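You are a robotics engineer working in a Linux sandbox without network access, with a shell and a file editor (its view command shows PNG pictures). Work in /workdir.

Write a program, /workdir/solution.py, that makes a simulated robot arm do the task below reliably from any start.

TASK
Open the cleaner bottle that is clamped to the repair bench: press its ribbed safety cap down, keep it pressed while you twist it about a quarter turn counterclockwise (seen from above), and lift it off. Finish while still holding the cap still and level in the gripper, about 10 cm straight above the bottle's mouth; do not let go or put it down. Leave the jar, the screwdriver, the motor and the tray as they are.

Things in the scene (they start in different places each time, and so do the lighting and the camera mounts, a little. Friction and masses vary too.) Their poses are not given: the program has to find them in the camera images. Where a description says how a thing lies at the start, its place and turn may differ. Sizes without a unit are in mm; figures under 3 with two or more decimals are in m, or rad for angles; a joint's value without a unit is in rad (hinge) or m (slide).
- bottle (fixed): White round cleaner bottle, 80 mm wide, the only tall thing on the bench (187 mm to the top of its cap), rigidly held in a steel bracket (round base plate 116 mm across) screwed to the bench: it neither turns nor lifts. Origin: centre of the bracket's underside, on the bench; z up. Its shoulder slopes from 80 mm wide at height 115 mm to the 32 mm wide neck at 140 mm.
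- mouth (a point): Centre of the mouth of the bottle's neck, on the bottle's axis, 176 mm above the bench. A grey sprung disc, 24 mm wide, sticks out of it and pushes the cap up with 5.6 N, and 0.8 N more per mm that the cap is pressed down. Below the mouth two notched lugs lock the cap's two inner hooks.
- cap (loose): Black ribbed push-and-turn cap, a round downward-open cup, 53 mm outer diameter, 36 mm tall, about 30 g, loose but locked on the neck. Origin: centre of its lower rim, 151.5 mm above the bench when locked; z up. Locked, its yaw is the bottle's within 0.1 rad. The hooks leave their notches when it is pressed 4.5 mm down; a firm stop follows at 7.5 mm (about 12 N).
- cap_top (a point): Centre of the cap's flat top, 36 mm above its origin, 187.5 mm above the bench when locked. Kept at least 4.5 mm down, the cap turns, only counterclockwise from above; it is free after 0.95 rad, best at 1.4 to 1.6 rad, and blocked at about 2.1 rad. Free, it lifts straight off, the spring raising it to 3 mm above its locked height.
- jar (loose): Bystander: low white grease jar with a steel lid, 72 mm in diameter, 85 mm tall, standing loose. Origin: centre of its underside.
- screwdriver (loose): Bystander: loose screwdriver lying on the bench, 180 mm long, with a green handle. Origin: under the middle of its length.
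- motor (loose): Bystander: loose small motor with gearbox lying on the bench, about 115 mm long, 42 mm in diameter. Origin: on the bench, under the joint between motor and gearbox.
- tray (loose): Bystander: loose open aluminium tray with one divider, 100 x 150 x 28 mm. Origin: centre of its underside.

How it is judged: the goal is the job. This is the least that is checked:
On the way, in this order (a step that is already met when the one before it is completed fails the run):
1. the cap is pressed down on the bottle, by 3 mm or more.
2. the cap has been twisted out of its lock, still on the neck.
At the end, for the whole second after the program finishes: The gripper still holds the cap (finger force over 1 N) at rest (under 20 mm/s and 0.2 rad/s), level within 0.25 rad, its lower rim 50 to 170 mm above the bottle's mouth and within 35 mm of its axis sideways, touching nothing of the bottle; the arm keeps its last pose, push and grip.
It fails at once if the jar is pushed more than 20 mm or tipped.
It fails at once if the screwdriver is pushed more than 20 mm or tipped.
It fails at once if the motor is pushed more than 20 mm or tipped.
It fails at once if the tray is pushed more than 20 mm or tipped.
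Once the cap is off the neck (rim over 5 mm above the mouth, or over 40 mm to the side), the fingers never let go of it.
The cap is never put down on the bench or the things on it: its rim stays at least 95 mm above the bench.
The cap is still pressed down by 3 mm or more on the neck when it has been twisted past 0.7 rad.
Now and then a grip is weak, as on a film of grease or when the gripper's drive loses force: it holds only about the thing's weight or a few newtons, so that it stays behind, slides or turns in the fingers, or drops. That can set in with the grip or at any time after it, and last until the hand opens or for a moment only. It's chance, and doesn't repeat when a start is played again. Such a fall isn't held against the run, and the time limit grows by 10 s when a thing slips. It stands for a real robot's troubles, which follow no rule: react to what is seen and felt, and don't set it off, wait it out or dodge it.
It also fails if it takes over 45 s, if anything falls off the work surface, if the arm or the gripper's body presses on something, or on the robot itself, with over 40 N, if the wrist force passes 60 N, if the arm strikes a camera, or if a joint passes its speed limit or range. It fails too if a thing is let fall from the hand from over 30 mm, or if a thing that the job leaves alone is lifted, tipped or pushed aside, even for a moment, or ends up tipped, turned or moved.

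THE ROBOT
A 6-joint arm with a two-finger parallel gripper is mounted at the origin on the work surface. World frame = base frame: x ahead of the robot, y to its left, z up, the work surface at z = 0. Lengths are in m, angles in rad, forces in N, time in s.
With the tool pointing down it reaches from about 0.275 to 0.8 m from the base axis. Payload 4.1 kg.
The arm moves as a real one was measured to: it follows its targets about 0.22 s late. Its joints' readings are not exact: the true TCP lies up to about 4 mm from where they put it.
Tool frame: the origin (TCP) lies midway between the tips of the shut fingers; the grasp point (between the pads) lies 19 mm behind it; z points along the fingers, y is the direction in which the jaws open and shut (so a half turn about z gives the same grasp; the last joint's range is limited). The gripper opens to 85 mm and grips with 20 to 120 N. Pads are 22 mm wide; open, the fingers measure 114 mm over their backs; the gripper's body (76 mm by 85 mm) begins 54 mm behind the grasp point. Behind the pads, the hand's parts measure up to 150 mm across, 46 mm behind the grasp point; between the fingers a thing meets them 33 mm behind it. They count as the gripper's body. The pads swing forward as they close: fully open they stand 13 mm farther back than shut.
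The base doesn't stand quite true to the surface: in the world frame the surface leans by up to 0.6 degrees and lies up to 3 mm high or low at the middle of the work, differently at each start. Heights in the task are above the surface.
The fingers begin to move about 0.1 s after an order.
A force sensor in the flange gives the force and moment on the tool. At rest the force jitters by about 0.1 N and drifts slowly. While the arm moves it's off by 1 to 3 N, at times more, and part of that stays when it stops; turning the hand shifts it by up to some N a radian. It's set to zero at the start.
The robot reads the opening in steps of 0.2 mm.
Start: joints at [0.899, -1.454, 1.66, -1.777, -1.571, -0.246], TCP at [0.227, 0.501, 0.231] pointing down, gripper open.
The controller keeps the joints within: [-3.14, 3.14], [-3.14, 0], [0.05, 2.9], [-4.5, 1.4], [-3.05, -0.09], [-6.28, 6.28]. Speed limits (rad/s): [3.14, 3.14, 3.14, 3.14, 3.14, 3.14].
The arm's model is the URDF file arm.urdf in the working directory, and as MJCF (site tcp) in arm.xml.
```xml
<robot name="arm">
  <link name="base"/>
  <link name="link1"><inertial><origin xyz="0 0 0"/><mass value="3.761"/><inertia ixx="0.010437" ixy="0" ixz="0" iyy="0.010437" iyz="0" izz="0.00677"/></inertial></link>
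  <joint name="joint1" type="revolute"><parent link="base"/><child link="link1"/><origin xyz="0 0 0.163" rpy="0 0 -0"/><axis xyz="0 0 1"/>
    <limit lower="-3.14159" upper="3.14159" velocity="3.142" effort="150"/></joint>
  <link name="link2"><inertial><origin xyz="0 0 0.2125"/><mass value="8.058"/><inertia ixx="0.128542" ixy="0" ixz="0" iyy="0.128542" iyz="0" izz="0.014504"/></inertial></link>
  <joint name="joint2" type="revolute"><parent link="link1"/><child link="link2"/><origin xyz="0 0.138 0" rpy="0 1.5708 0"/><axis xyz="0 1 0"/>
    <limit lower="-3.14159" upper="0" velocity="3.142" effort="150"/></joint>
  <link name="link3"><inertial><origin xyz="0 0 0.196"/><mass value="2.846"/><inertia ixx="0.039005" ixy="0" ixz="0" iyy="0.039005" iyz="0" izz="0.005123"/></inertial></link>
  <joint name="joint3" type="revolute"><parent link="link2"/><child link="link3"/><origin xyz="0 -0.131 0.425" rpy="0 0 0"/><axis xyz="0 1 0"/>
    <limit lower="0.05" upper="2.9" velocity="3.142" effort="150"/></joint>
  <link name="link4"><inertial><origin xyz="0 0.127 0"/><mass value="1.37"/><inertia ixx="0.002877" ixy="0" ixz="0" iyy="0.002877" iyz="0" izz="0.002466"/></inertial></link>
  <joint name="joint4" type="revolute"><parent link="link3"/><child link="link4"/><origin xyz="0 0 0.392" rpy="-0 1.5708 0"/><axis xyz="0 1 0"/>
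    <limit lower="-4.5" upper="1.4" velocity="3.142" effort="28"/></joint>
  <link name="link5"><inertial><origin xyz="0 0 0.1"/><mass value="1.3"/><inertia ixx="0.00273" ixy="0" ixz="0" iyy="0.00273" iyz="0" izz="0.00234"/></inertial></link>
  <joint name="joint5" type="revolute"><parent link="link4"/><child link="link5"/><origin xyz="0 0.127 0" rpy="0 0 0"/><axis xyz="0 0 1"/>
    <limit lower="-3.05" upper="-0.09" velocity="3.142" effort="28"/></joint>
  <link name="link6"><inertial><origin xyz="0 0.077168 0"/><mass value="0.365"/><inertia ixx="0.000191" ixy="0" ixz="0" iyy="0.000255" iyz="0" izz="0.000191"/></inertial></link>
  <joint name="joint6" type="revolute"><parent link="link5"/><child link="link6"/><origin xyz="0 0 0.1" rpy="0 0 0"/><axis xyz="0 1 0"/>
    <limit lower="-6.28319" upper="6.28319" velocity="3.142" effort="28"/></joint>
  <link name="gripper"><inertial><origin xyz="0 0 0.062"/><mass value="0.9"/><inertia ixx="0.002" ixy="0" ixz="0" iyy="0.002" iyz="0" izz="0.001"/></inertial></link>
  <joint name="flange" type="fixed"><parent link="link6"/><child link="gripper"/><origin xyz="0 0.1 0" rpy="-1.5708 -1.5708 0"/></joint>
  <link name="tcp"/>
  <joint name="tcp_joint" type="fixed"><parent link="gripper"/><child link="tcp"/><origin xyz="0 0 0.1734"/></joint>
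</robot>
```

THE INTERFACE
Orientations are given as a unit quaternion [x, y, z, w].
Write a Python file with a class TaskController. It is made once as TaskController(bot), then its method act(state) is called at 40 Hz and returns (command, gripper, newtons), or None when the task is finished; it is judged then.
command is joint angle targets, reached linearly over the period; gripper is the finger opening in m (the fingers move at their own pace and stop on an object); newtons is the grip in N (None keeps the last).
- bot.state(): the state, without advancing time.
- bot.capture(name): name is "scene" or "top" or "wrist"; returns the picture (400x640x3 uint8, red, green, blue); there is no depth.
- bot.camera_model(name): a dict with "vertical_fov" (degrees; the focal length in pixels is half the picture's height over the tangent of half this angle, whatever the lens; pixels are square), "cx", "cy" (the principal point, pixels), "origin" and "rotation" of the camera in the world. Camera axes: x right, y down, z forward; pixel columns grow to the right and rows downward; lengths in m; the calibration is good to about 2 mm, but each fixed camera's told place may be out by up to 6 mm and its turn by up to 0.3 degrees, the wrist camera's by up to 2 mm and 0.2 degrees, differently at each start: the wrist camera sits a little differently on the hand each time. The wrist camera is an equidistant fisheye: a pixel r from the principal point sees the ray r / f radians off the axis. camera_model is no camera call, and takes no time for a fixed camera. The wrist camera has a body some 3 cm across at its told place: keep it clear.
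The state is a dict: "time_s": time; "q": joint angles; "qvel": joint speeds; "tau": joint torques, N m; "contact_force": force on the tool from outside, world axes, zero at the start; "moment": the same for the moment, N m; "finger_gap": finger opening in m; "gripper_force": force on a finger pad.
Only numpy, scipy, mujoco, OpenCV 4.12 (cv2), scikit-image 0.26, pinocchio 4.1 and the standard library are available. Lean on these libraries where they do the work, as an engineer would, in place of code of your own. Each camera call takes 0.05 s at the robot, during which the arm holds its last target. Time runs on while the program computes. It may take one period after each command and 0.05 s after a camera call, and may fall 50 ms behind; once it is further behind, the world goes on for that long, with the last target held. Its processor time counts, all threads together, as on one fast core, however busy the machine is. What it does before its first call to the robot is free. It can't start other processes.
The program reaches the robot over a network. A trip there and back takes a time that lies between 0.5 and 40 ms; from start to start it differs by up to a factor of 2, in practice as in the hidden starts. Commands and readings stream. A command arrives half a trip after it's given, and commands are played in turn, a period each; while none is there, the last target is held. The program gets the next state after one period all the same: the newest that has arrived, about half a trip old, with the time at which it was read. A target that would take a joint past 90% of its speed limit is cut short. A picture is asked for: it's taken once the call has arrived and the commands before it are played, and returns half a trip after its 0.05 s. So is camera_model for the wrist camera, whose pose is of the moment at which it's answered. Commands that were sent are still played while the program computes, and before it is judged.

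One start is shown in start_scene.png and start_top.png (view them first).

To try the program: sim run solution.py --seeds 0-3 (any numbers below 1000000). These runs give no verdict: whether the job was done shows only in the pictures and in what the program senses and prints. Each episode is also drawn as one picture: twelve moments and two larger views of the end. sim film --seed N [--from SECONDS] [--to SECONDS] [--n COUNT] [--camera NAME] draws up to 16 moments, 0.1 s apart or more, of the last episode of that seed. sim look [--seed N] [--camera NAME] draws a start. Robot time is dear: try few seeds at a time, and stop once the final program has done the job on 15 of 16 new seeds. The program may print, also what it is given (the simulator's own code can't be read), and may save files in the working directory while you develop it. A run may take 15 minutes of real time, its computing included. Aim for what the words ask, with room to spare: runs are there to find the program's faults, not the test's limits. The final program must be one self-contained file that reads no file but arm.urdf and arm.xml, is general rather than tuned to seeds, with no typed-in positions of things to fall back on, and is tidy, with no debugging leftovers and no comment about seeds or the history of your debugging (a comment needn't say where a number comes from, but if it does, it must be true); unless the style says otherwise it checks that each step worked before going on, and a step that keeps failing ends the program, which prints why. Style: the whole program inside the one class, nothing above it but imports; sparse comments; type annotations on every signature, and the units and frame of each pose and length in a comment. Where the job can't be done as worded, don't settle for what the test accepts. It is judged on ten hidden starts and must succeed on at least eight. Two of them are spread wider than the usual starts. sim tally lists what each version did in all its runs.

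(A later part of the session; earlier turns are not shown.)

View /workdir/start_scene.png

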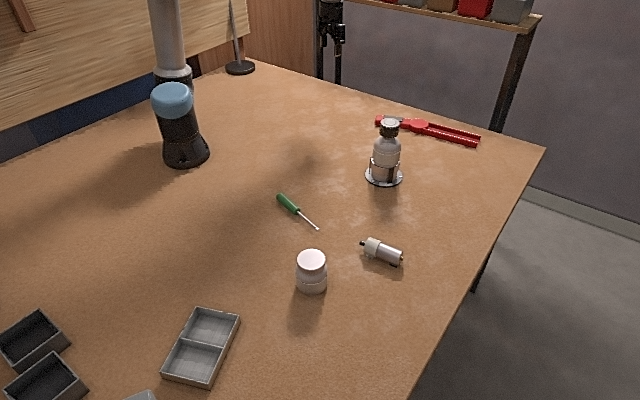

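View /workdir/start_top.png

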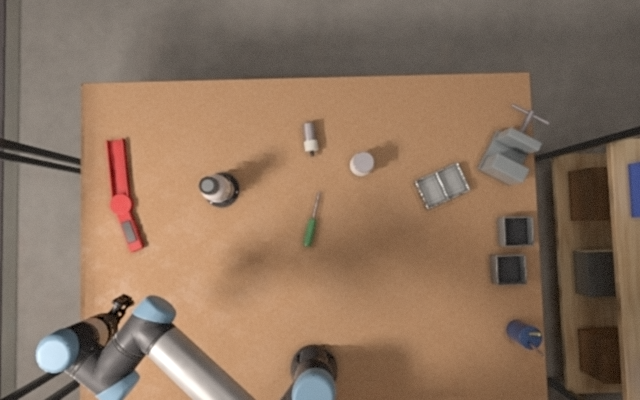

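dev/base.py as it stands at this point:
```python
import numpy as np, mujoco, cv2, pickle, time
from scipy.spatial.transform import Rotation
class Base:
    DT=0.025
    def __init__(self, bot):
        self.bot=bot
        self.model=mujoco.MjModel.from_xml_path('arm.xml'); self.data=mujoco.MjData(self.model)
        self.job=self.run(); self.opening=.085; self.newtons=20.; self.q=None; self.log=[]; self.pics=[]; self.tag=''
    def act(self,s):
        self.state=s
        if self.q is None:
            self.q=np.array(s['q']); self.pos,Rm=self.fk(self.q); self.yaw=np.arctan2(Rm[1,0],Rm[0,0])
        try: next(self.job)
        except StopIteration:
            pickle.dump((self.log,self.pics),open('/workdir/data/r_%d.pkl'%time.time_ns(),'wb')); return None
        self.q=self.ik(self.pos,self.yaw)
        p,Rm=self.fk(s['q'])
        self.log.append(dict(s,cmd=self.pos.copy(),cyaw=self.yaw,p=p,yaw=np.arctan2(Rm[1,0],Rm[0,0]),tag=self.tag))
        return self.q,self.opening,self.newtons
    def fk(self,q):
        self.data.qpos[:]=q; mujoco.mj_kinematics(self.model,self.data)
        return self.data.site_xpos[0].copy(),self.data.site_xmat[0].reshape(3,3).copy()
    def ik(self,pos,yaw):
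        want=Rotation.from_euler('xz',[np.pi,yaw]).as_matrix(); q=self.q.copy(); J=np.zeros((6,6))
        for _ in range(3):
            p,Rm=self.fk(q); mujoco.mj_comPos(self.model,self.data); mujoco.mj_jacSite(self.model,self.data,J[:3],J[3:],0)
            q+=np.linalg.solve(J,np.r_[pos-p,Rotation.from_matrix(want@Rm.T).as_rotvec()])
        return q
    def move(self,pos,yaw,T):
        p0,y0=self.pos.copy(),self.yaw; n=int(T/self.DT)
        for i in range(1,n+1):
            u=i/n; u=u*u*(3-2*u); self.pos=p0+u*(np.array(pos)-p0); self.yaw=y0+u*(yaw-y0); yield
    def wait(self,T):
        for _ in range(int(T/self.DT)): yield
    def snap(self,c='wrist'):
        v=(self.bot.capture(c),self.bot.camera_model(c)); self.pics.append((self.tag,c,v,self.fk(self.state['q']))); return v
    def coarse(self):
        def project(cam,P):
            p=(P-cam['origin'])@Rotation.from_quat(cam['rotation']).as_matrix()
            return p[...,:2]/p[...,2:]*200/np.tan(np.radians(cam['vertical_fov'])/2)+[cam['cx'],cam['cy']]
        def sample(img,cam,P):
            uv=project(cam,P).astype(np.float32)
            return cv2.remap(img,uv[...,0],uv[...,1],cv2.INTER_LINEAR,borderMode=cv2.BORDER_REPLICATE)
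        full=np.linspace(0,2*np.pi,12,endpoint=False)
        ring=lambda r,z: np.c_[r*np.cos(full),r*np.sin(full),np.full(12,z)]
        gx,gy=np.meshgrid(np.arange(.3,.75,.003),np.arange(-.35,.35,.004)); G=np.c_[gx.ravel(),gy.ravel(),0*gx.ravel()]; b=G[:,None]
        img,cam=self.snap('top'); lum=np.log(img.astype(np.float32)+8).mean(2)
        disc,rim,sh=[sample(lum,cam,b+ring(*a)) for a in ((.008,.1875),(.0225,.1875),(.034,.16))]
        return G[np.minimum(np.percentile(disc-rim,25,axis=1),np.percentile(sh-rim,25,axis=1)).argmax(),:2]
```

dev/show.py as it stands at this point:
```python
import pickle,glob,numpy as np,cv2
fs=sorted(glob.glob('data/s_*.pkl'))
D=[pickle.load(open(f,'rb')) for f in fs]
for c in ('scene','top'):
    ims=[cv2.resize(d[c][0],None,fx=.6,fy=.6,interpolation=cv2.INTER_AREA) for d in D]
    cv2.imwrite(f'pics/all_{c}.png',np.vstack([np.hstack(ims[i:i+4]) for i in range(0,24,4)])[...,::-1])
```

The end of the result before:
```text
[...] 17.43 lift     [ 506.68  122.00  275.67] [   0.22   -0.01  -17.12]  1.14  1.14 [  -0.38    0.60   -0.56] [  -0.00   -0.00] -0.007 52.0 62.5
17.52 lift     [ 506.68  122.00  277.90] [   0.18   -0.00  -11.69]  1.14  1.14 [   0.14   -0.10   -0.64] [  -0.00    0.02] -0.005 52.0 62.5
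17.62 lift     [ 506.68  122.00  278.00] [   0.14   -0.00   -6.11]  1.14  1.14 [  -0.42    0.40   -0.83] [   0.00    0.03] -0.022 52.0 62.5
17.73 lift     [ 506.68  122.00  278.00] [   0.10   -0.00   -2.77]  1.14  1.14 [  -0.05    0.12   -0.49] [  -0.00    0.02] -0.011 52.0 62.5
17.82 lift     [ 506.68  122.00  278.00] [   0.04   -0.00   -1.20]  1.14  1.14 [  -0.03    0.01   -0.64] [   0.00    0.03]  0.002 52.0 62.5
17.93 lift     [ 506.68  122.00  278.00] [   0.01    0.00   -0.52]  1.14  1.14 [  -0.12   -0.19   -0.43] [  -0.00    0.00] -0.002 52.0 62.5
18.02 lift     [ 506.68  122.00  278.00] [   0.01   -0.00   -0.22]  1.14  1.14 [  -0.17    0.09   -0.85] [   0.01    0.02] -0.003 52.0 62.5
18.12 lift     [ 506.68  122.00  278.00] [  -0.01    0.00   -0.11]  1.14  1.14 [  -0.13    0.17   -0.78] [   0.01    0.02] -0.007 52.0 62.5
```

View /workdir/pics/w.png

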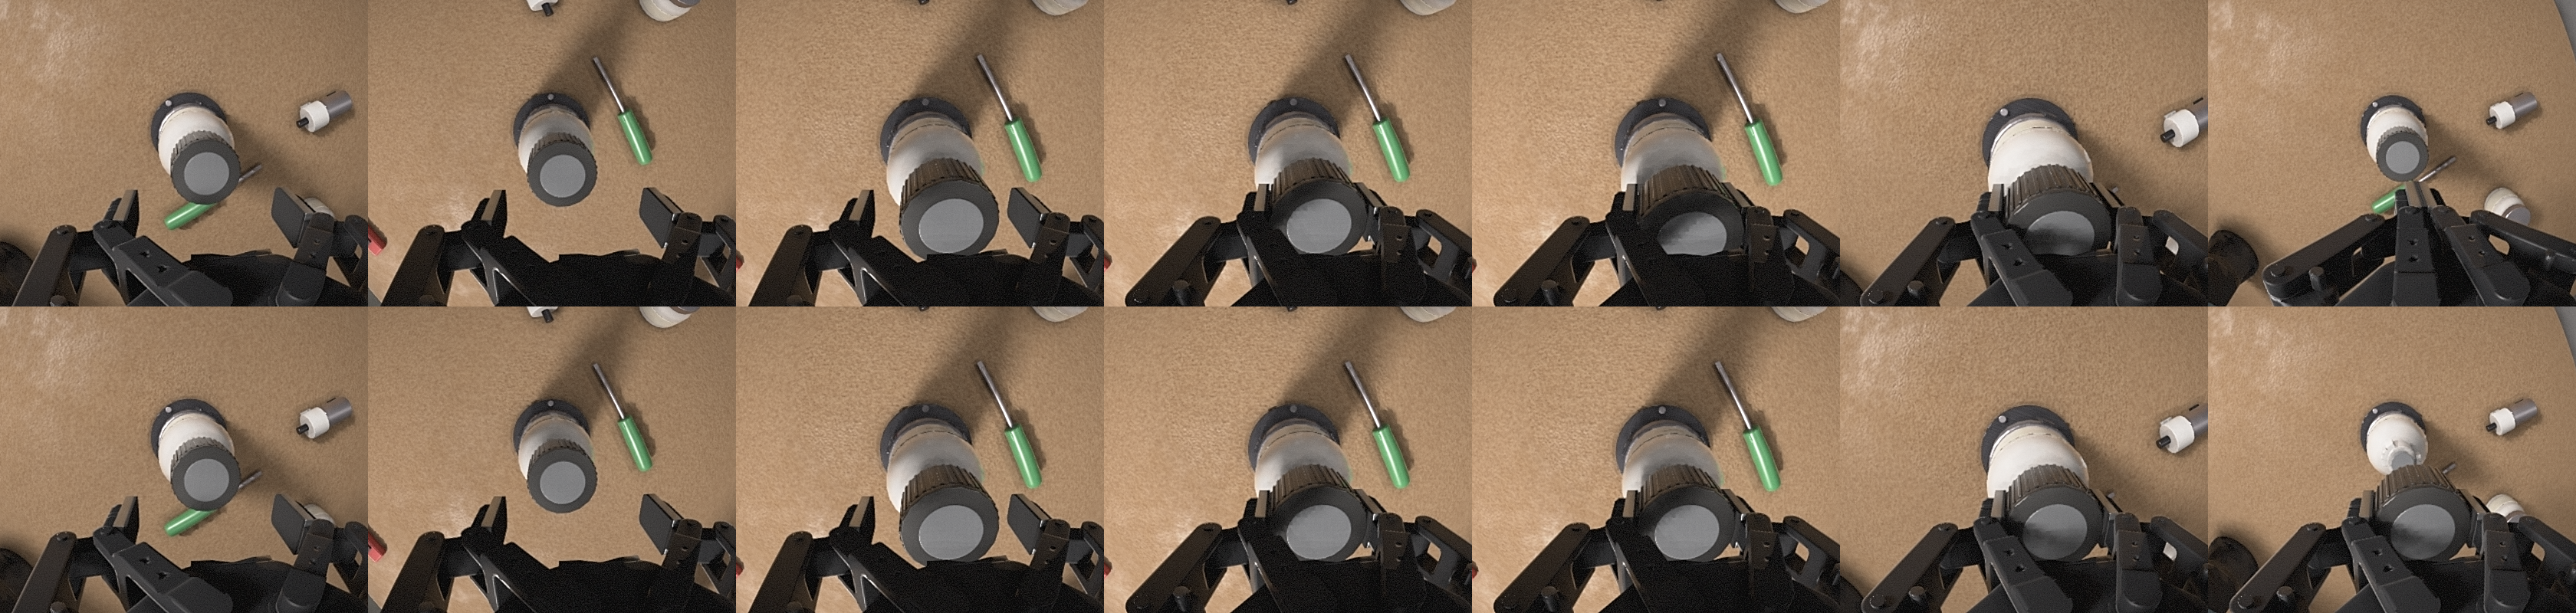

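```bash
cd /workdir; cat > solution.py <<'E'
from collections import deque
from typing import Any, Callable, Generator, Iterator, Optional

import cv2
import mujoco
import numpy as np
from scipy.optimize import least_squares
from scipy.spatial.transform import Rotation


class TaskController:
    """Presses, twists and lifts the safety cap off the clamped bottle.

    Points are in m in the world frame and yaws in rad about world z, unless a comment says
    otherwise. The tool always points down. Steps are generators that yield once per period.
    """

    class Setback(Exception):
        """A step did not work, but may with a fresh grip."""

    class Abort(Exception):
        """The job cannot go on."""

    PERIOD = 0.025  # s
    ATTEMPTS = 5

    CAP_TOP = 0.1875  # m above the bench, locked
    CAP_HEIGHT = 0.036  # m
    CAP_WIDTH = 0.053  # m
    MOUTH = 0.176  # m above the bench
    FREE_RISE = 0.003  # m, a free cap rests this far above a locked one
    DISC_RADIUS = 0.0176  # m, the grey disc on the cap's top

    TRAVEL_HEIGHT = 0.26  # m, world z of the TCP
    LOOK_GAP = 0.028  # m, TCP above the locked cap's top
    GRIP_DEPTH = 0.031  # m, TCP below the cap's top
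    FINAL_GAP = 0.10  # m, cap's rim above the mouth
    OPEN = 0.085  # m, finger gap
    TWIST = 1.5  # rad

    TOUCH_GRIP = 20.0  # N
    FIRM_GRIP = 60.0  # N
    WORKING_GRIP = 15.0  # N, least pad force to press and twist with
    CARRYING_GRIP = 2.0  # N, least pad force to carry the cap with
    STOP_PUSH = 16.0  # N, more than the spring gives short of its stop

    def __init__(self, bot: Any) -> None:
        self.bot = bot
        self.model = mujoco.MjModel.from_xml_path("arm.xml")
        self.data = mujoco.MjData(self.model)
        self.site = self.model.site("tcp").id
        self.state: dict = {}
        self.forces: deque = deque(maxlen=3)  # N, world axes
        self.tare = np.zeros(3)  # N, world axes
        self.q = np.zeros(6)  # rad, joint targets
        self.target = np.zeros(3)  # m, world: TCP target
        self.yaw = 0.0  # rad, world: tool x axis target
        self.opening = self.OPEN  # m
        self.newtons = self.TOUCH_GRIP
        self.axis = np.zeros(2)  # m, world xy of the bottle's axis
        self.locked_top = self.CAP_TOP  # m, world z of the locked cap's top
        self.view_error = np.zeros(2)  # m, wrist camera's xy error, in axes turning with the yaw
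        self.depth = self.GRIP_DEPTH  # m, TCP below the top of the held cap
        self.turned = 0.0  # rad, the cap's twist so far
        self.job = self._job()

    def act(self, state: dict) -> Optional[tuple[np.ndarray, float, float]]:
        self.state = state
        self.forces.append(np.asarray(state["contact_force"]))
        try:
            next(self.job)
        except StopIteration:
            return None
        except self.Abort as reason:
            print(f"Stopped: {reason}.")
            return None
        self.q = self._inverse(self.target, self.yaw)
        return self.q, self.opening, self.newtons

    # The job

    def _job(self) -> Iterator[None]:
        self.q = np.array(self.state["q"])
        self._halt()
        yield from self._locate_bottle()
        top = self.locked_top  # m, world z of the cap's top
        for attempt in range(1, self.ATTEMPTS + 1):
            try:
                yield from self._grip(top)
                if self.turned < self.TWIST - 0.25:
                    yield from self._press()
                    yield from self._twist()
                yield from self._ease_up()
                yield from self._lift()
                print("Done: holding the cap above the bottle.")
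                return
            except self.Setback as reason:
                print(f"Attempt {attempt}: {reason}.")
                self._halt()
            if attempt < self.ATTEMPTS:
                yield from self._release()
                top = yield from self._find_cap_again()
        raise self.Abort(f"the cap is not off after {self.ATTEMPTS} attempts")

    def _locate_bottle(self) -> Iterator[None]:
        """Visits the likeliest places until the wrist camera confirms the cap."""
        places = self._bottle_candidates()
        yaw = self.yaw
        for xy in places:
            yield from self._move([*self.target[:2], self.TRAVEL_HEIGHT], speed=0.2)
            yield from self._move([*xy, self.TRAVEL_HEIGHT], yaw, speed=0.5)
            yield from self._move([*xy, self.CAP_TOP + self.LOOK_GAP], speed=0.2)
            if (yield from self._measure_axis()):
                return
        raise self.Abort("the bottle's cap was not found")

    def _measure_axis(self) -> Generator[None, None, bool]:
        """Looks at two hand turns: the camera's mounting error turns along and so cancels."""
        offsets = np.arange(-0.03, 0.0301, 0.0015)  # m, world xy about the TCP
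        x, y = self.target[0] + offsets, self.target[1] + offsets
        guesses = np.stack(np.meshgrid(x, y, [self.CAP_TOP]), -1).reshape(-1, 3)  # m, world
        sights = []
        for yaw in (self.yaw, self.yaw - self.TWIST):
            yield from self._move(self.target, yaw)
            yield from self._settle()
            view = self._view("wrist")
            centre = self._fit_disc(view, guesses)  # m, world
            if centre is None:
                return False
            sights.append((view[1]["origin"], centre, yaw))
        top = float(np.mean([centre[2] for _, centre, _ in sights]))  # m, world z
        seen = [(eye + (centre - eye) * (top - eye[2]) / (centre[2] - eye[2]))[:2]
                for eye, centre, _ in sights]  # m, world xy
        system = np.vstack([np.hstack([np.eye(2), self._turn(yaw)]) for _, _, yaw in sights])
        axis, error = np.linalg.solve(system, np.concatenate(seen)).reshape(2, 2)
        if np.linalg.norm(error) > 0.01 or abs(top - self.CAP_TOP) > 0.015:
            return False
        self.axis, self.view_error, self.locked_top = axis, error, top
        return True

    def _grip(self, top: float) -> Iterator[None]:
        """Takes the cap, whose top is at world z `top` (m), by its ribs."""
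        self.depth = self.GRIP_DEPTH
        self.tare = np.mean(self.forces, axis=0)
        yield from self._move([*self.axis, self.target[2]], speed=0.05)
        yield from self._move([*self.axis, top - self.depth], speed=0.08, check=self._check_clear)
        yield from self._settle()
        self.tare = np.mean(self.forces, axis=0)
        self.opening, self.newtons = 0.0, self.TOUCH_GRIP
        yield from self._wait(1.2, until=lambda: self.state["gripper_force"] > self.WORKING_GRIP)
        yield from self._wait(0.1)
        if np.linalg.norm(self._force()[:2]) > 15.0:
            raise self.Setback("the fingers closed off centre")
        self.newtons = self.FIRM_GRIP
        yield from self._wait(0.3, check=self._check_grip)

    def _press(self) -> Iterator[None]:
        """Pushes the cap down to its stop, more slowly as the spring's force grows."""
        floor = self.locked_top - self.depth - 0.0135  # m, world z of the TCP, well past the stop
        while self._force()[2] < self.STOP_PUSH:
            self._check_grip()
            if self.target[2] < floor:
                raise self.Setback("the fingers slid down the cap")
            speed = np.clip(0.001 * (14.0 - self._force()[2]), 0.0025, 0.008)  # m/s
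            self.target[2] -= speed * self.PERIOD
            yield
        self.target[2] += 0.0004  # m, takes back what the lagging arm has yet to travel
        yield from self._wait(0.35, check=self._check_grip)
        if self._force()[2] < 11.0:
            raise self.Setback("the cap did not stay pressed")

    def _twist(self) -> Iterator[None]:
        """Turns the pressed cap, counting only the turn made with a sound grip."""
        zero = self._pose()[1] - self.turned  # rad, world: hand's yaw with the cap locked
        gap, moment = self.state["finger_gap"], self.state["moment"][2]

        def check() -> None:
            self._check_grip()
            if self._force()[2] < 7.0:
                raise self.Setback("the cap rose in the fingers while twisting")
            if abs(self.state["finger_gap"] - gap) > 0.001:
                raise self.Setback("the fingers slid round the cap")
            self.turned = self._pose()[1] - zero
            if abs(self.state["moment"][2] - moment) > 0.8:
                raise self.Setback("the cap would not turn further")

        yield from self._move(self.target, zero + self.TWIST, turn_speed=1.4, check=check)
        yield from self._settle(check)

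    def _ease_up(self) -> Iterator[None]:
        """Raises the cap off its spring, still round the neck, and checks that it came along."""
        def check() -> None:
            self._check_grip()
            if self._force()[2] < -7.0:
                self.turned = 0.45  # rad, the middle of the range in which the hooks hold
                raise self.Setback("the cap is still hooked")

        rest = self.locked_top + self.FREE_RISE - self.depth  # m, world z of the TCP
        start = max(rest, self.target[2])  # m, world z
        yield from self._creep(start + 0.005, 0.012, check=check)
        yield from self._move([*self.axis, start + 0.013], speed=0.04, check=check)
        yield from self._settle(check)
        held = self._cap_in_hand()
        if held is not None and held[2] < self.depth - 0.008:
            raise self.Setback("the cap stayed behind on the neck")

    def _lift(self) -> Iterator[None]:
        """Carries the cap straight up; if the hold fails, heads back to seat it on the neck."""
        for _ in range(self.ATTEMPTS):
            try:
                yield from self._carry_up()
                return
            except self.Setback as reason:
                self._halt()
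                if not (yield from self._carry_back()):
                    raise
                print(f"Lifting again: {reason}, but the grip is back.")
        raise self.Abort("the grip keeps failing in the air")

    def _carry_up(self) -> Iterator[None]:
        mouth = self.locked_top - self.CAP_TOP + self.MOUTH  # m, world z
        for _ in range(2):
            height = mouth + self.FINAL_GAP + self.CAP_HEIGHT - self.depth  # m, world z of the TCP
            yield from self._move([*self.axis, height], speed=0.15, check=self._check_hold)
            yield from self._settle(self._check_hold)
            first = self._cap_in_hand()
            if first is None or abs(first[2] - self.depth) < 0.01:
                break
            self.depth = first[2]
        yield from self._wait(0.25, check=self._check_hold)
        second = self._cap_in_hand()
        yield from self._wait(0.1, check=self._check_hold)
        if first is None or second is None:
            print("The held cap cannot be seen; going by the fingers alone.")
        elif np.linalg.norm(second - first) > 0.003:
            raise self.Setback("the cap is sliding in the fingers")
        elif np.linalg.norm(second[:2]) > 0.005:
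            raise self.Setback("the cap has tilted in the fingers")

    def _carry_back(self) -> Generator[None, None, bool]:
        """Lowers a badly held cap on to the neck; True if a lost grip came back on the way."""
        was_weak = self.state["gripper_force"] < self.CARRYING_GRIP

        def recovered() -> bool:
            return was_weak and self._has_cap() and self.state["gripper_force"] > self.WORKING_GRIP

        def stop() -> bool:
            return recovered() or not self._has_cap() or self._force()[2] > 5.0

        rest = self.locked_top + self.FREE_RISE - self.depth  # m, world z of the TCP
        clear = self.locked_top + self.CAP_HEIGHT - self.depth  # m, world z: rim above the spring
        if self.target[2] > clear:
            yield from self._creep(clear + 0.02, 0.15, until=stop)
            yield from self._creep(clear, 0.05, until=stop)
        yield from self._creep(rest, 0.02, until=stop)
        yield from self._wait(0.3, until=stop)
        self._halt()
        return recovered()

    def _release(self) -> Iterator[None]:
        """Lets the spring up first, so that it cannot throw the cap, then opens the hand."""
        yield from self._creep(self.target[2] + 0.012, 0.012, until=lambda: self._force()[2] < 3.0)
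        self.opening = self.OPEN
        yield from self._wait(1.5, until=lambda: self.state["finger_gap"] > self.OPEN - 0.005)
        if self.state["finger_gap"] < self.OPEN - 0.005:
            raise self.Abort("the hand does not open")

    def _find_cap_again(self) -> Generator[None, None, float]:
        """Returns the world z (m) of the top of the cap that was left on the neck."""
        for gap in (self.LOOK_GAP + 0.01, self.LOOK_GAP + 0.04):  # m
            yield from self._move([*self.axis, self.locked_top + gap], speed=0.12)
            yield from self._settle()
            centre = self._cap_on_axis(self.locked_top - 0.012, self.locked_top + 0.035)
            if centre is not None and np.linalg.norm(centre[:2] - self.axis) < 0.012:
                return float(centre[2])
        raise self.Abort("the cap is no longer on the bottle's neck")

    # Touch

    def _force(self) -> np.ndarray:
        """Force on the tool (N, world axes) since the last tare."""
        return np.mean(self.forces, axis=0) - self.tare

    def _has_cap(self) -> bool:
        return abs(self.state["finger_gap"] - self.CAP_WIDTH) < 0.005

    def _check_clear(self) -> None:
        if np.linalg.norm(self._force()) > 10.0:
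            raise self.Setback("the open hand met something")

    def _check_hold(self) -> None:
        if not self._has_cap():
            raise self.Setback("the cap is not between the fingers")
        if self.state["gripper_force"] < self.CARRYING_GRIP:
            raise self.Setback("the grip lost its force")

    def _check_grip(self) -> None:
        self._check_hold()
        if self.state["gripper_force"] < self.WORKING_GRIP:
            raise self.Setback("the grip is weak")
        if np.linalg.norm(self._force()) > 38.0:
            raise self.Setback("the wrist force is too high")

    # Motion

    def _move(self, goal: Any, yaw: Optional[float] = None, speed: float = 0.1,
              turn_speed: float = 2.0, check: Callable[[], None] = lambda: None) -> Iterator[None]:
        """Eases the TCP to `goal` (m, world) and `yaw` (rad) at peak speeds in m/s and rad/s."""
        start, start_yaw = self.target.copy(), self.yaw
        shift = np.asarray(goal) - start
        turn = 0.0 if yaw is None else yaw - start_yaw
        seconds = 1.5 * max(np.linalg.norm(shift) / speed, abs(turn) / turn_speed)
        for u in np.linspace(0.0, 1.0, int(np.ceil(seconds / self.PERIOD)) + 1)[1:]:
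            check()
            share = u * u * (3.0 - 2.0 * u)
            self.target, self.yaw = start + share * shift, start_yaw + share * turn
            yield

    def _creep(self, height: float, speed: float, check: Callable[[], None] = lambda: None,
               until: Callable[[], bool] = lambda: False) -> Iterator[None]:
        """Moves the TCP to world z `height` (m) at a steady `speed` (m/s)."""
        step = speed * self.PERIOD  # m
        while abs(height - self.target[2]) > 1e-6 and not until():
            check()
            self.target[2] += np.clip(height - self.target[2], -step, step)
            yield

    def _wait(self, seconds: float, check: Callable[[], None] = lambda: None,
              until: Callable[[], bool] = lambda: False) -> Iterator[None]:
        for _ in range(round(seconds / self.PERIOD)):
            check()
            if until():
                return
            yield

    def _settle(self, check: Callable[[], None] = lambda: None) -> Iterator[None]:
        yield from self._wait(0.3, check)
        yield from self._wait(1.0, check, until=lambda: np.abs(self.state["qvel"]).max() < 0.015)

    def _halt(self) -> None:
        self.target, self.yaw = self._pose()

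    def _pose(self) -> tuple[np.ndarray, float]:
        """Measured TCP position (m, world) and yaw (rad, within half a turn of its target)."""
        position, axes = self._forward(self.state["q"])
        lead = np.arctan2(axes[1, 0], axes[0, 0]) - self.yaw
        return position, self.yaw + (lead + np.pi) % (2 * np.pi) - np.pi

    def _forward(self, q: np.ndarray) -> tuple[np.ndarray, np.ndarray]:
        """TCP position (m, world) and tool axes (world) at joint angles `q` (rad)."""
        self.data.qpos[:] = q
        mujoco.mj_kinematics(self.model, self.data)
        return (self.data.site_xpos[self.site].copy(),
                self.data.site_xmat[self.site].reshape(3, 3).copy())

    def _inverse(self, position: np.ndarray, yaw: float) -> np.ndarray:
        """Joint angles (rad) next to the last ones for a TCP `position` (m, world) and `yaw`."""
        wanted = Rotation.from_euler("xz", [np.pi, yaw]).as_matrix()
        q, jacobian = self.q.copy(), np.zeros((6, 6))
        for _ in range(3):
            reached, axes = self._forward(q)
            mujoco.mj_comPos(self.model, self.data)
            mujoco.mj_jacSite(self.model, self.data, jacobian[:3], jacobian[3:], self.site)
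            twist = Rotation.from_matrix(wanted @ axes.T).as_rotvec()
            q += np.linalg.solve(jacobian, np.r_[position - reached, twist])
        return q

    @staticmethod
    def _turn(yaw: float) -> np.ndarray:
        return Rotation.from_euler("z", yaw).as_matrix()[:2, :2]

    # Sight

    def _view(self, name: str) -> tuple[np.ndarray, dict]:
        """A picture in log intensities, so that contrasts are ratios, and its camera."""
        picture = np.log(self.bot.capture(name).astype(np.float32) + 8.0)
        camera = dict(self.bot.camera_model(name), fisheye=name == "wrist")
        camera["origin"] = np.asarray(camera["origin"])  # m, world
        return picture, camera

    @staticmethod
    def _sample(image: np.ndarray, camera: dict, points: np.ndarray) -> np.ndarray:
        """Values of a one-channel image where it shows `points` (m, world; shape n, ..., 3)."""
        rays = (points - camera["origin"]) @ Rotation.from_quat(camera["rotation"]).as_matrix()
        focal = image.shape[0] / 2 / np.tan(np.radians(camera["vertical_fov"]) / 2)  # pixels
        if camera["fisheye"]:
            side = np.hypot(rays[..., 0], rays[..., 1]) + 1e-9
            scale = focal * np.arctan2(side, rays[..., 2]) / side
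        else:
            scale = focal / rays[..., 2]
        u, v = ((rays[..., i] * scale + camera[c]).astype(np.float32).reshape(len(points), -1)
                for i, c in enumerate(("cx", "cy")))
        values = cv2.remap(image, u, v, cv2.INTER_LINEAR, borderMode=cv2.BORDER_REPLICATE)
        return values.reshape(points.shape[:-1])

    @staticmethod
    def _ring(radius: float, height: float = 0.0, count: int = 12) -> np.ndarray:
        """Points (m, world axes) on a level circle of `radius` at `height` (m) about z."""
        angles = np.linspace(0.0, 2 * np.pi, count, endpoint=False)
        return np.c_[radius * np.cos(angles), radius * np.sin(angles), np.full(count, height)]

    def _greyness(self, view: tuple[np.ndarray, dict], bench: np.ndarray) -> np.ndarray:
        """0 where the picture has the colour of the `bench` points (m, world), 1 where grey."""
        picture, camera = view
        warmth = cv2.GaussianBlur(picture[..., 0] - picture[..., 2], (0, 0), 1.0)
        usual = max(float(np.median(self._sample(warmth, camera, bench))), 0.1)
        return np.clip(3.0 * (0.85 - warmth / usual), 0.0, 1.0)

    def _bottle_candidates(self) -> list[np.ndarray]:
        """The likeliest world xy (m) of the bottle in the fixed cameras, best first."""
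        top, scene = self._view("top"), self._view("scene")
        x, y = np.meshgrid(np.arange(0.15, 0.8, 0.004), np.arange(-0.7, 0.7, 0.004))
        feet = np.stack([x, y, np.zeros_like(x)], -1)[:, :, None]  # m, world
        bench = feet[::4, ::4]

        # From above: a grey disc in a dark ring on a white shoulder, on a round plate.
        light, grey = top[0].mean(axis=2), self._greyness(top, bench)
        disc, rim, shoulder = (self._sample(light, top[1], feet + self._ring(radius, height))
                               for radius, height in ((0.008, self.CAP_TOP),
                                                      (0.0225, self.CAP_TOP), (0.034, 0.16)))
        contrast = np.minimum(np.sort(disc - rim)[..., 3], np.sort(shoulder - rim)[..., 3])
        score = np.clip(contrast / 0.2, -1.0, 2.0)
        score += self._sample(grey, top[1], feet + self._ring(0.045, count=8)).mean(axis=2)
        score -= self._sample(grey, top[1], feet + self._ring(0.085, 0.05, 8)).mean(axis=2)

        # From the side: something that is not bench, all the way up.
        column = np.outer(np.linspace(0.0, self.CAP_TOP - 0.01, 8), [0.0, 0.0, 1.0])  # m
        score += self._sample(self._greyness(scene, bench), scene[1], feet + column).mean(axis=2)

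        score[np.abs(np.hypot(x, y) - 0.54) > 0.26] = -np.inf  # out of reach
        places = []
        for _ in range(3):
            best = np.unravel_index(score.argmax(), score.shape)
            places.append(np.array([x[best], y[best]]))
            score[np.hypot(x - x[best], y - y[best]) < 0.05] = -np.inf
        return places

    def _fit_disc(self, view: tuple[np.ndarray, dict], guesses: np.ndarray) -> Optional[np.ndarray]:
        """Centre (m, world) of the cap's grey disc, near one of the `guesses` (m, world)."""
        picture, camera = view
        light = cv2.GaussianBlur(picture.mean(axis=2), (0, 0), 0.8)
        inside, outside = (self._sample(light, camera, guesses[:, None] + self._ring(r, count=24))
                           for r in (self.DISC_RADIUS - 0.003, self.DISC_RADIUS + 0.003))
        centre = guesses[np.clip(inside - outside, -0.3, 0.3).mean(axis=1).argmax()].copy()

        spokes = self._ring(1.0, count=72)
        radii = self.DISC_RADIUS + np.arange(-0.005, 0.005, 0.0001)  # m
        for _ in range(2):
            profile = self._sample(light, camera, centre + spokes[:, None] * radii[:, None])
            fall = profile[:, :-10] - profile[:, 10:]
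            edge = centre[:2] + radii[fall.argmax(axis=1) + 5, None] * spokes[:, :2]  # m, world xy
            fit = least_squares(lambda c: np.linalg.norm(edge - c[:2], axis=1) - c[2],
                                [*centre[:2], self.DISC_RADIUS],
                                loss="cauchy", f_scale=0.0002, x_scale=0.001)
            centre[:2], radius = fit.x[:2], fit.x[2]
        sound = (np.abs(fit.fun) < 0.0004) & (fall.max(axis=1) > 0.05)
        if sound.mean() < 0.55:
            return None
        return camera["origin"] + (centre - camera["origin"]) * self.DISC_RADIUS / radius

    def _cap_on_axis(self, low: float, high: float) -> Optional[np.ndarray]:
        """Centre (m, world) of the cap's top, sought over the bottle from world z `low` to `high`."""
        error = np.r_[self._turn(self.yaw) @ self.view_error, 0.0]  # m, world axes
        offsets = np.arange(-0.006, 0.0061, 0.002)  # m
        guesses = np.stack(np.meshgrid(self.axis[0] + offsets, self.axis[1] + offsets,
                                       np.arange(low, high, 0.003)), -1).reshape(-1, 3)
        centre = self._fit_disc(self._view("wrist"), guesses + error)
        return None if centre is None else centre - error

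    def _cap_in_hand(self) -> Optional[np.ndarray]:
        """Centre of the held cap's top (m, from the TCP, world axes), if it can be seen."""
        tcp = self._pose()[0]  # m, world
        centre = self._cap_on_axis(tcp[2], tcp[2] + self.GRIP_DEPTH + 0.015)
        return None if centre is None else centre - tcp
E
cat > dev/wrap.py <<'E'

import pickle, time, inspect
Core=TaskController
class TaskController(Core):
    def __init__(s,bot):
        super().__init__(bot); s.log=[]; s.pics=[]; s.ev=[]
    def fault(s,out): return out
    def tag(s):
        g=s.job; names=[]
        while g is not None and hasattr(g,'gi_code'): names.append(g.gi_code.co_name); g=g.gi_yieldfrom
        s.names=names
        return names[1][1:9] if len(names)>1 else ''
    def act(s,state):
        out=super().act(state)
        p,y=s._pose()
        s.log.append(dict(state,cmd=s.target.copy(),cyaw=s.yaw,p=p,yaw=y,tag=s.tag()))
        if out is None:
            pickle.dump((s.log,s.pics),open('/workdir/data/r_%d.pkl'%time.time_ns(),'wb'))
            tw=[l for l in s.log if l['tag']=='twist']
            F=np.array([l['contact_force'] for l in tw]) if tw else np.zeros((1,3))
            print('axis',(s.axis*1e3).round(1),'top %.1f'%(s.locked_top*1e3),'err',(s.view_error*1e3).round(1),'turned %.2f'%s.turned,'twist Fz %.1f..%.1f'%(F[:,2].min(),F[:,2].max()),'gap %.1f f %.1f'%(state['finger_gap']*1e3,state['gripper_force']),'inhand',s.ev)
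            return None
        return s.fault(out)
    def _view(s,name):
        v=super()._view(name); s.pics.append((s.state['time_s'],name,((np.exp(v[0])-8).round().clip(0,255).astype(np.uint8),v[1]),s._forward(s.state['q']))); return v
    def _cap_in_hand(s):
        r=super()._cap_in_hand(); s.ev.append(None if r is None else (r*1e3).round(1).tolist()); return r
E
cat > dev/offline.py <<'E'
import sys,pickle,glob,time,numpy as np; sys.path.insert(0,'.')
src=open('solution.py').read().replace("            places.append(","            self.sc.append(round(float(score.max()),2)); places.append(")
exec(src)
class B:
    def capture(s,n): return s.d[n][0]
    def camera_model(s,n): return s.d[n][1]
b=B(); c=TaskController(b)
for f in sorted(glob.glob('data/s_*.pkl')):
    b.d=pickle.load(open(f,'rb')); c.sc=[]; t=time.time(); p=c._bottle_candidates(); print(np.round(p,3).tolist(),c.sc,round(time.time()-t,2))
E
python3 dev/offline.py
```

```text
[[0.618, -0.148], [0.414, -0.628], [0.602, -0.396]] [3.91, 1.58, 1.45] 0.16
[[0.538, 0.048], [0.582, -0.344], [0.414, -0.636]] [3.62, 1.56, 1.55] 0.13
[[0.55, 0.22], [0.586, -0.356], [0.314, -0.636]] [3.59, 1.61, 1.57] 0.12
[[0.522, -0.192], [0.618, -0.372], [0.294, -0.644]] [3.37, 1.53, 1.52] 0.11
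[[0.518, -0.284], [0.418, -0.624], [0.67, -0.416]] [3.93, 1.58, 1.55] 0.11
[[0.542, 0.156], [0.418, -0.656], [0.626, -0.412]] [3.11, 1.49, 1.47] 0.11
[[0.502, 0.116], [0.418, -0.64], [0.154, 0.584]] [3.49, 1.63, 1.31] 0.12
[[0.51, -0.124], [0.414, -0.636], [0.582, -0.424]] [3.32, 1.63, 1.58] 0.11
[[0.45, 0.108], [0.414, -0.636], [0.294, -0.652]] [3.42, 1.85, 1.47] 0.11
[[0.482, -0.144], [0.45, -0.632], [0.574, -0.392]] [3.6, 1.64, 1.63] 0.11
[[0.658, 0.044], [0.414, -0.632], [0.626, -0.416]] [3.6, 1.74, 1.58] 0.12
[[0.374, 0.248], [0.41, -0.636], [0.586, -0.38]] [3.67, 1.65, 1.48] 0.11
[[0.446, -0.104], [0.418, -0.628], [0.59, -0.4]] [3.5, 1.58, 1.42] 0.12
[[0.49, -0.06], [0.422, -0.632], [0.638, -0.36]] [3.73, 1.67, 1.48] 0.11
[[0.662, -0.084], [0.422, -0.628], [0.622, -0.412]] [3.6, 1.71, 1.62] 0.11
[[0.638, 0.124], [0.418, -0.628], [0.57, -0.432]] [2.96, 1.62, 1.39] 0.12
[[0.454, -0.148], [0.41, -0.644], [0.574, -0.412]] [3.63, 1.66, 1.47] 0.11
[[0.554, 0.248], [0.41, -0.624], [0.29, -0.64]] [2.82, 1.74, 1.36] 0.12
[[0.626, -0.172], [0.174, 0.592], [0.302, -0.636]] [3.75, 1.81, 1.47] 0.12
[[0.55, -0.12], [0.422, -0.624], [0.522, -0.384]] [3.72, 1.74, 1.25] 0.11
[[0.438, -0.228], [0.446, -0.64], [0.602, -0.48]] [3.15, 1.55, 1.48] 0.12
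[[0.518, 0.24], [0.422, -0.628], [0.578, -0.416]] [2.8, 1.69, 1.55] 0.12
[[0.55, -0.092], [0.414, -0.636], [0.518, -0.36]] [3.47, 1.7, 1.3] 0.13
[[0.634, 0.248], [0.406, -0.64], [0.194, 0.532]] [3.67, 1.67, 1.56] 0.12
```

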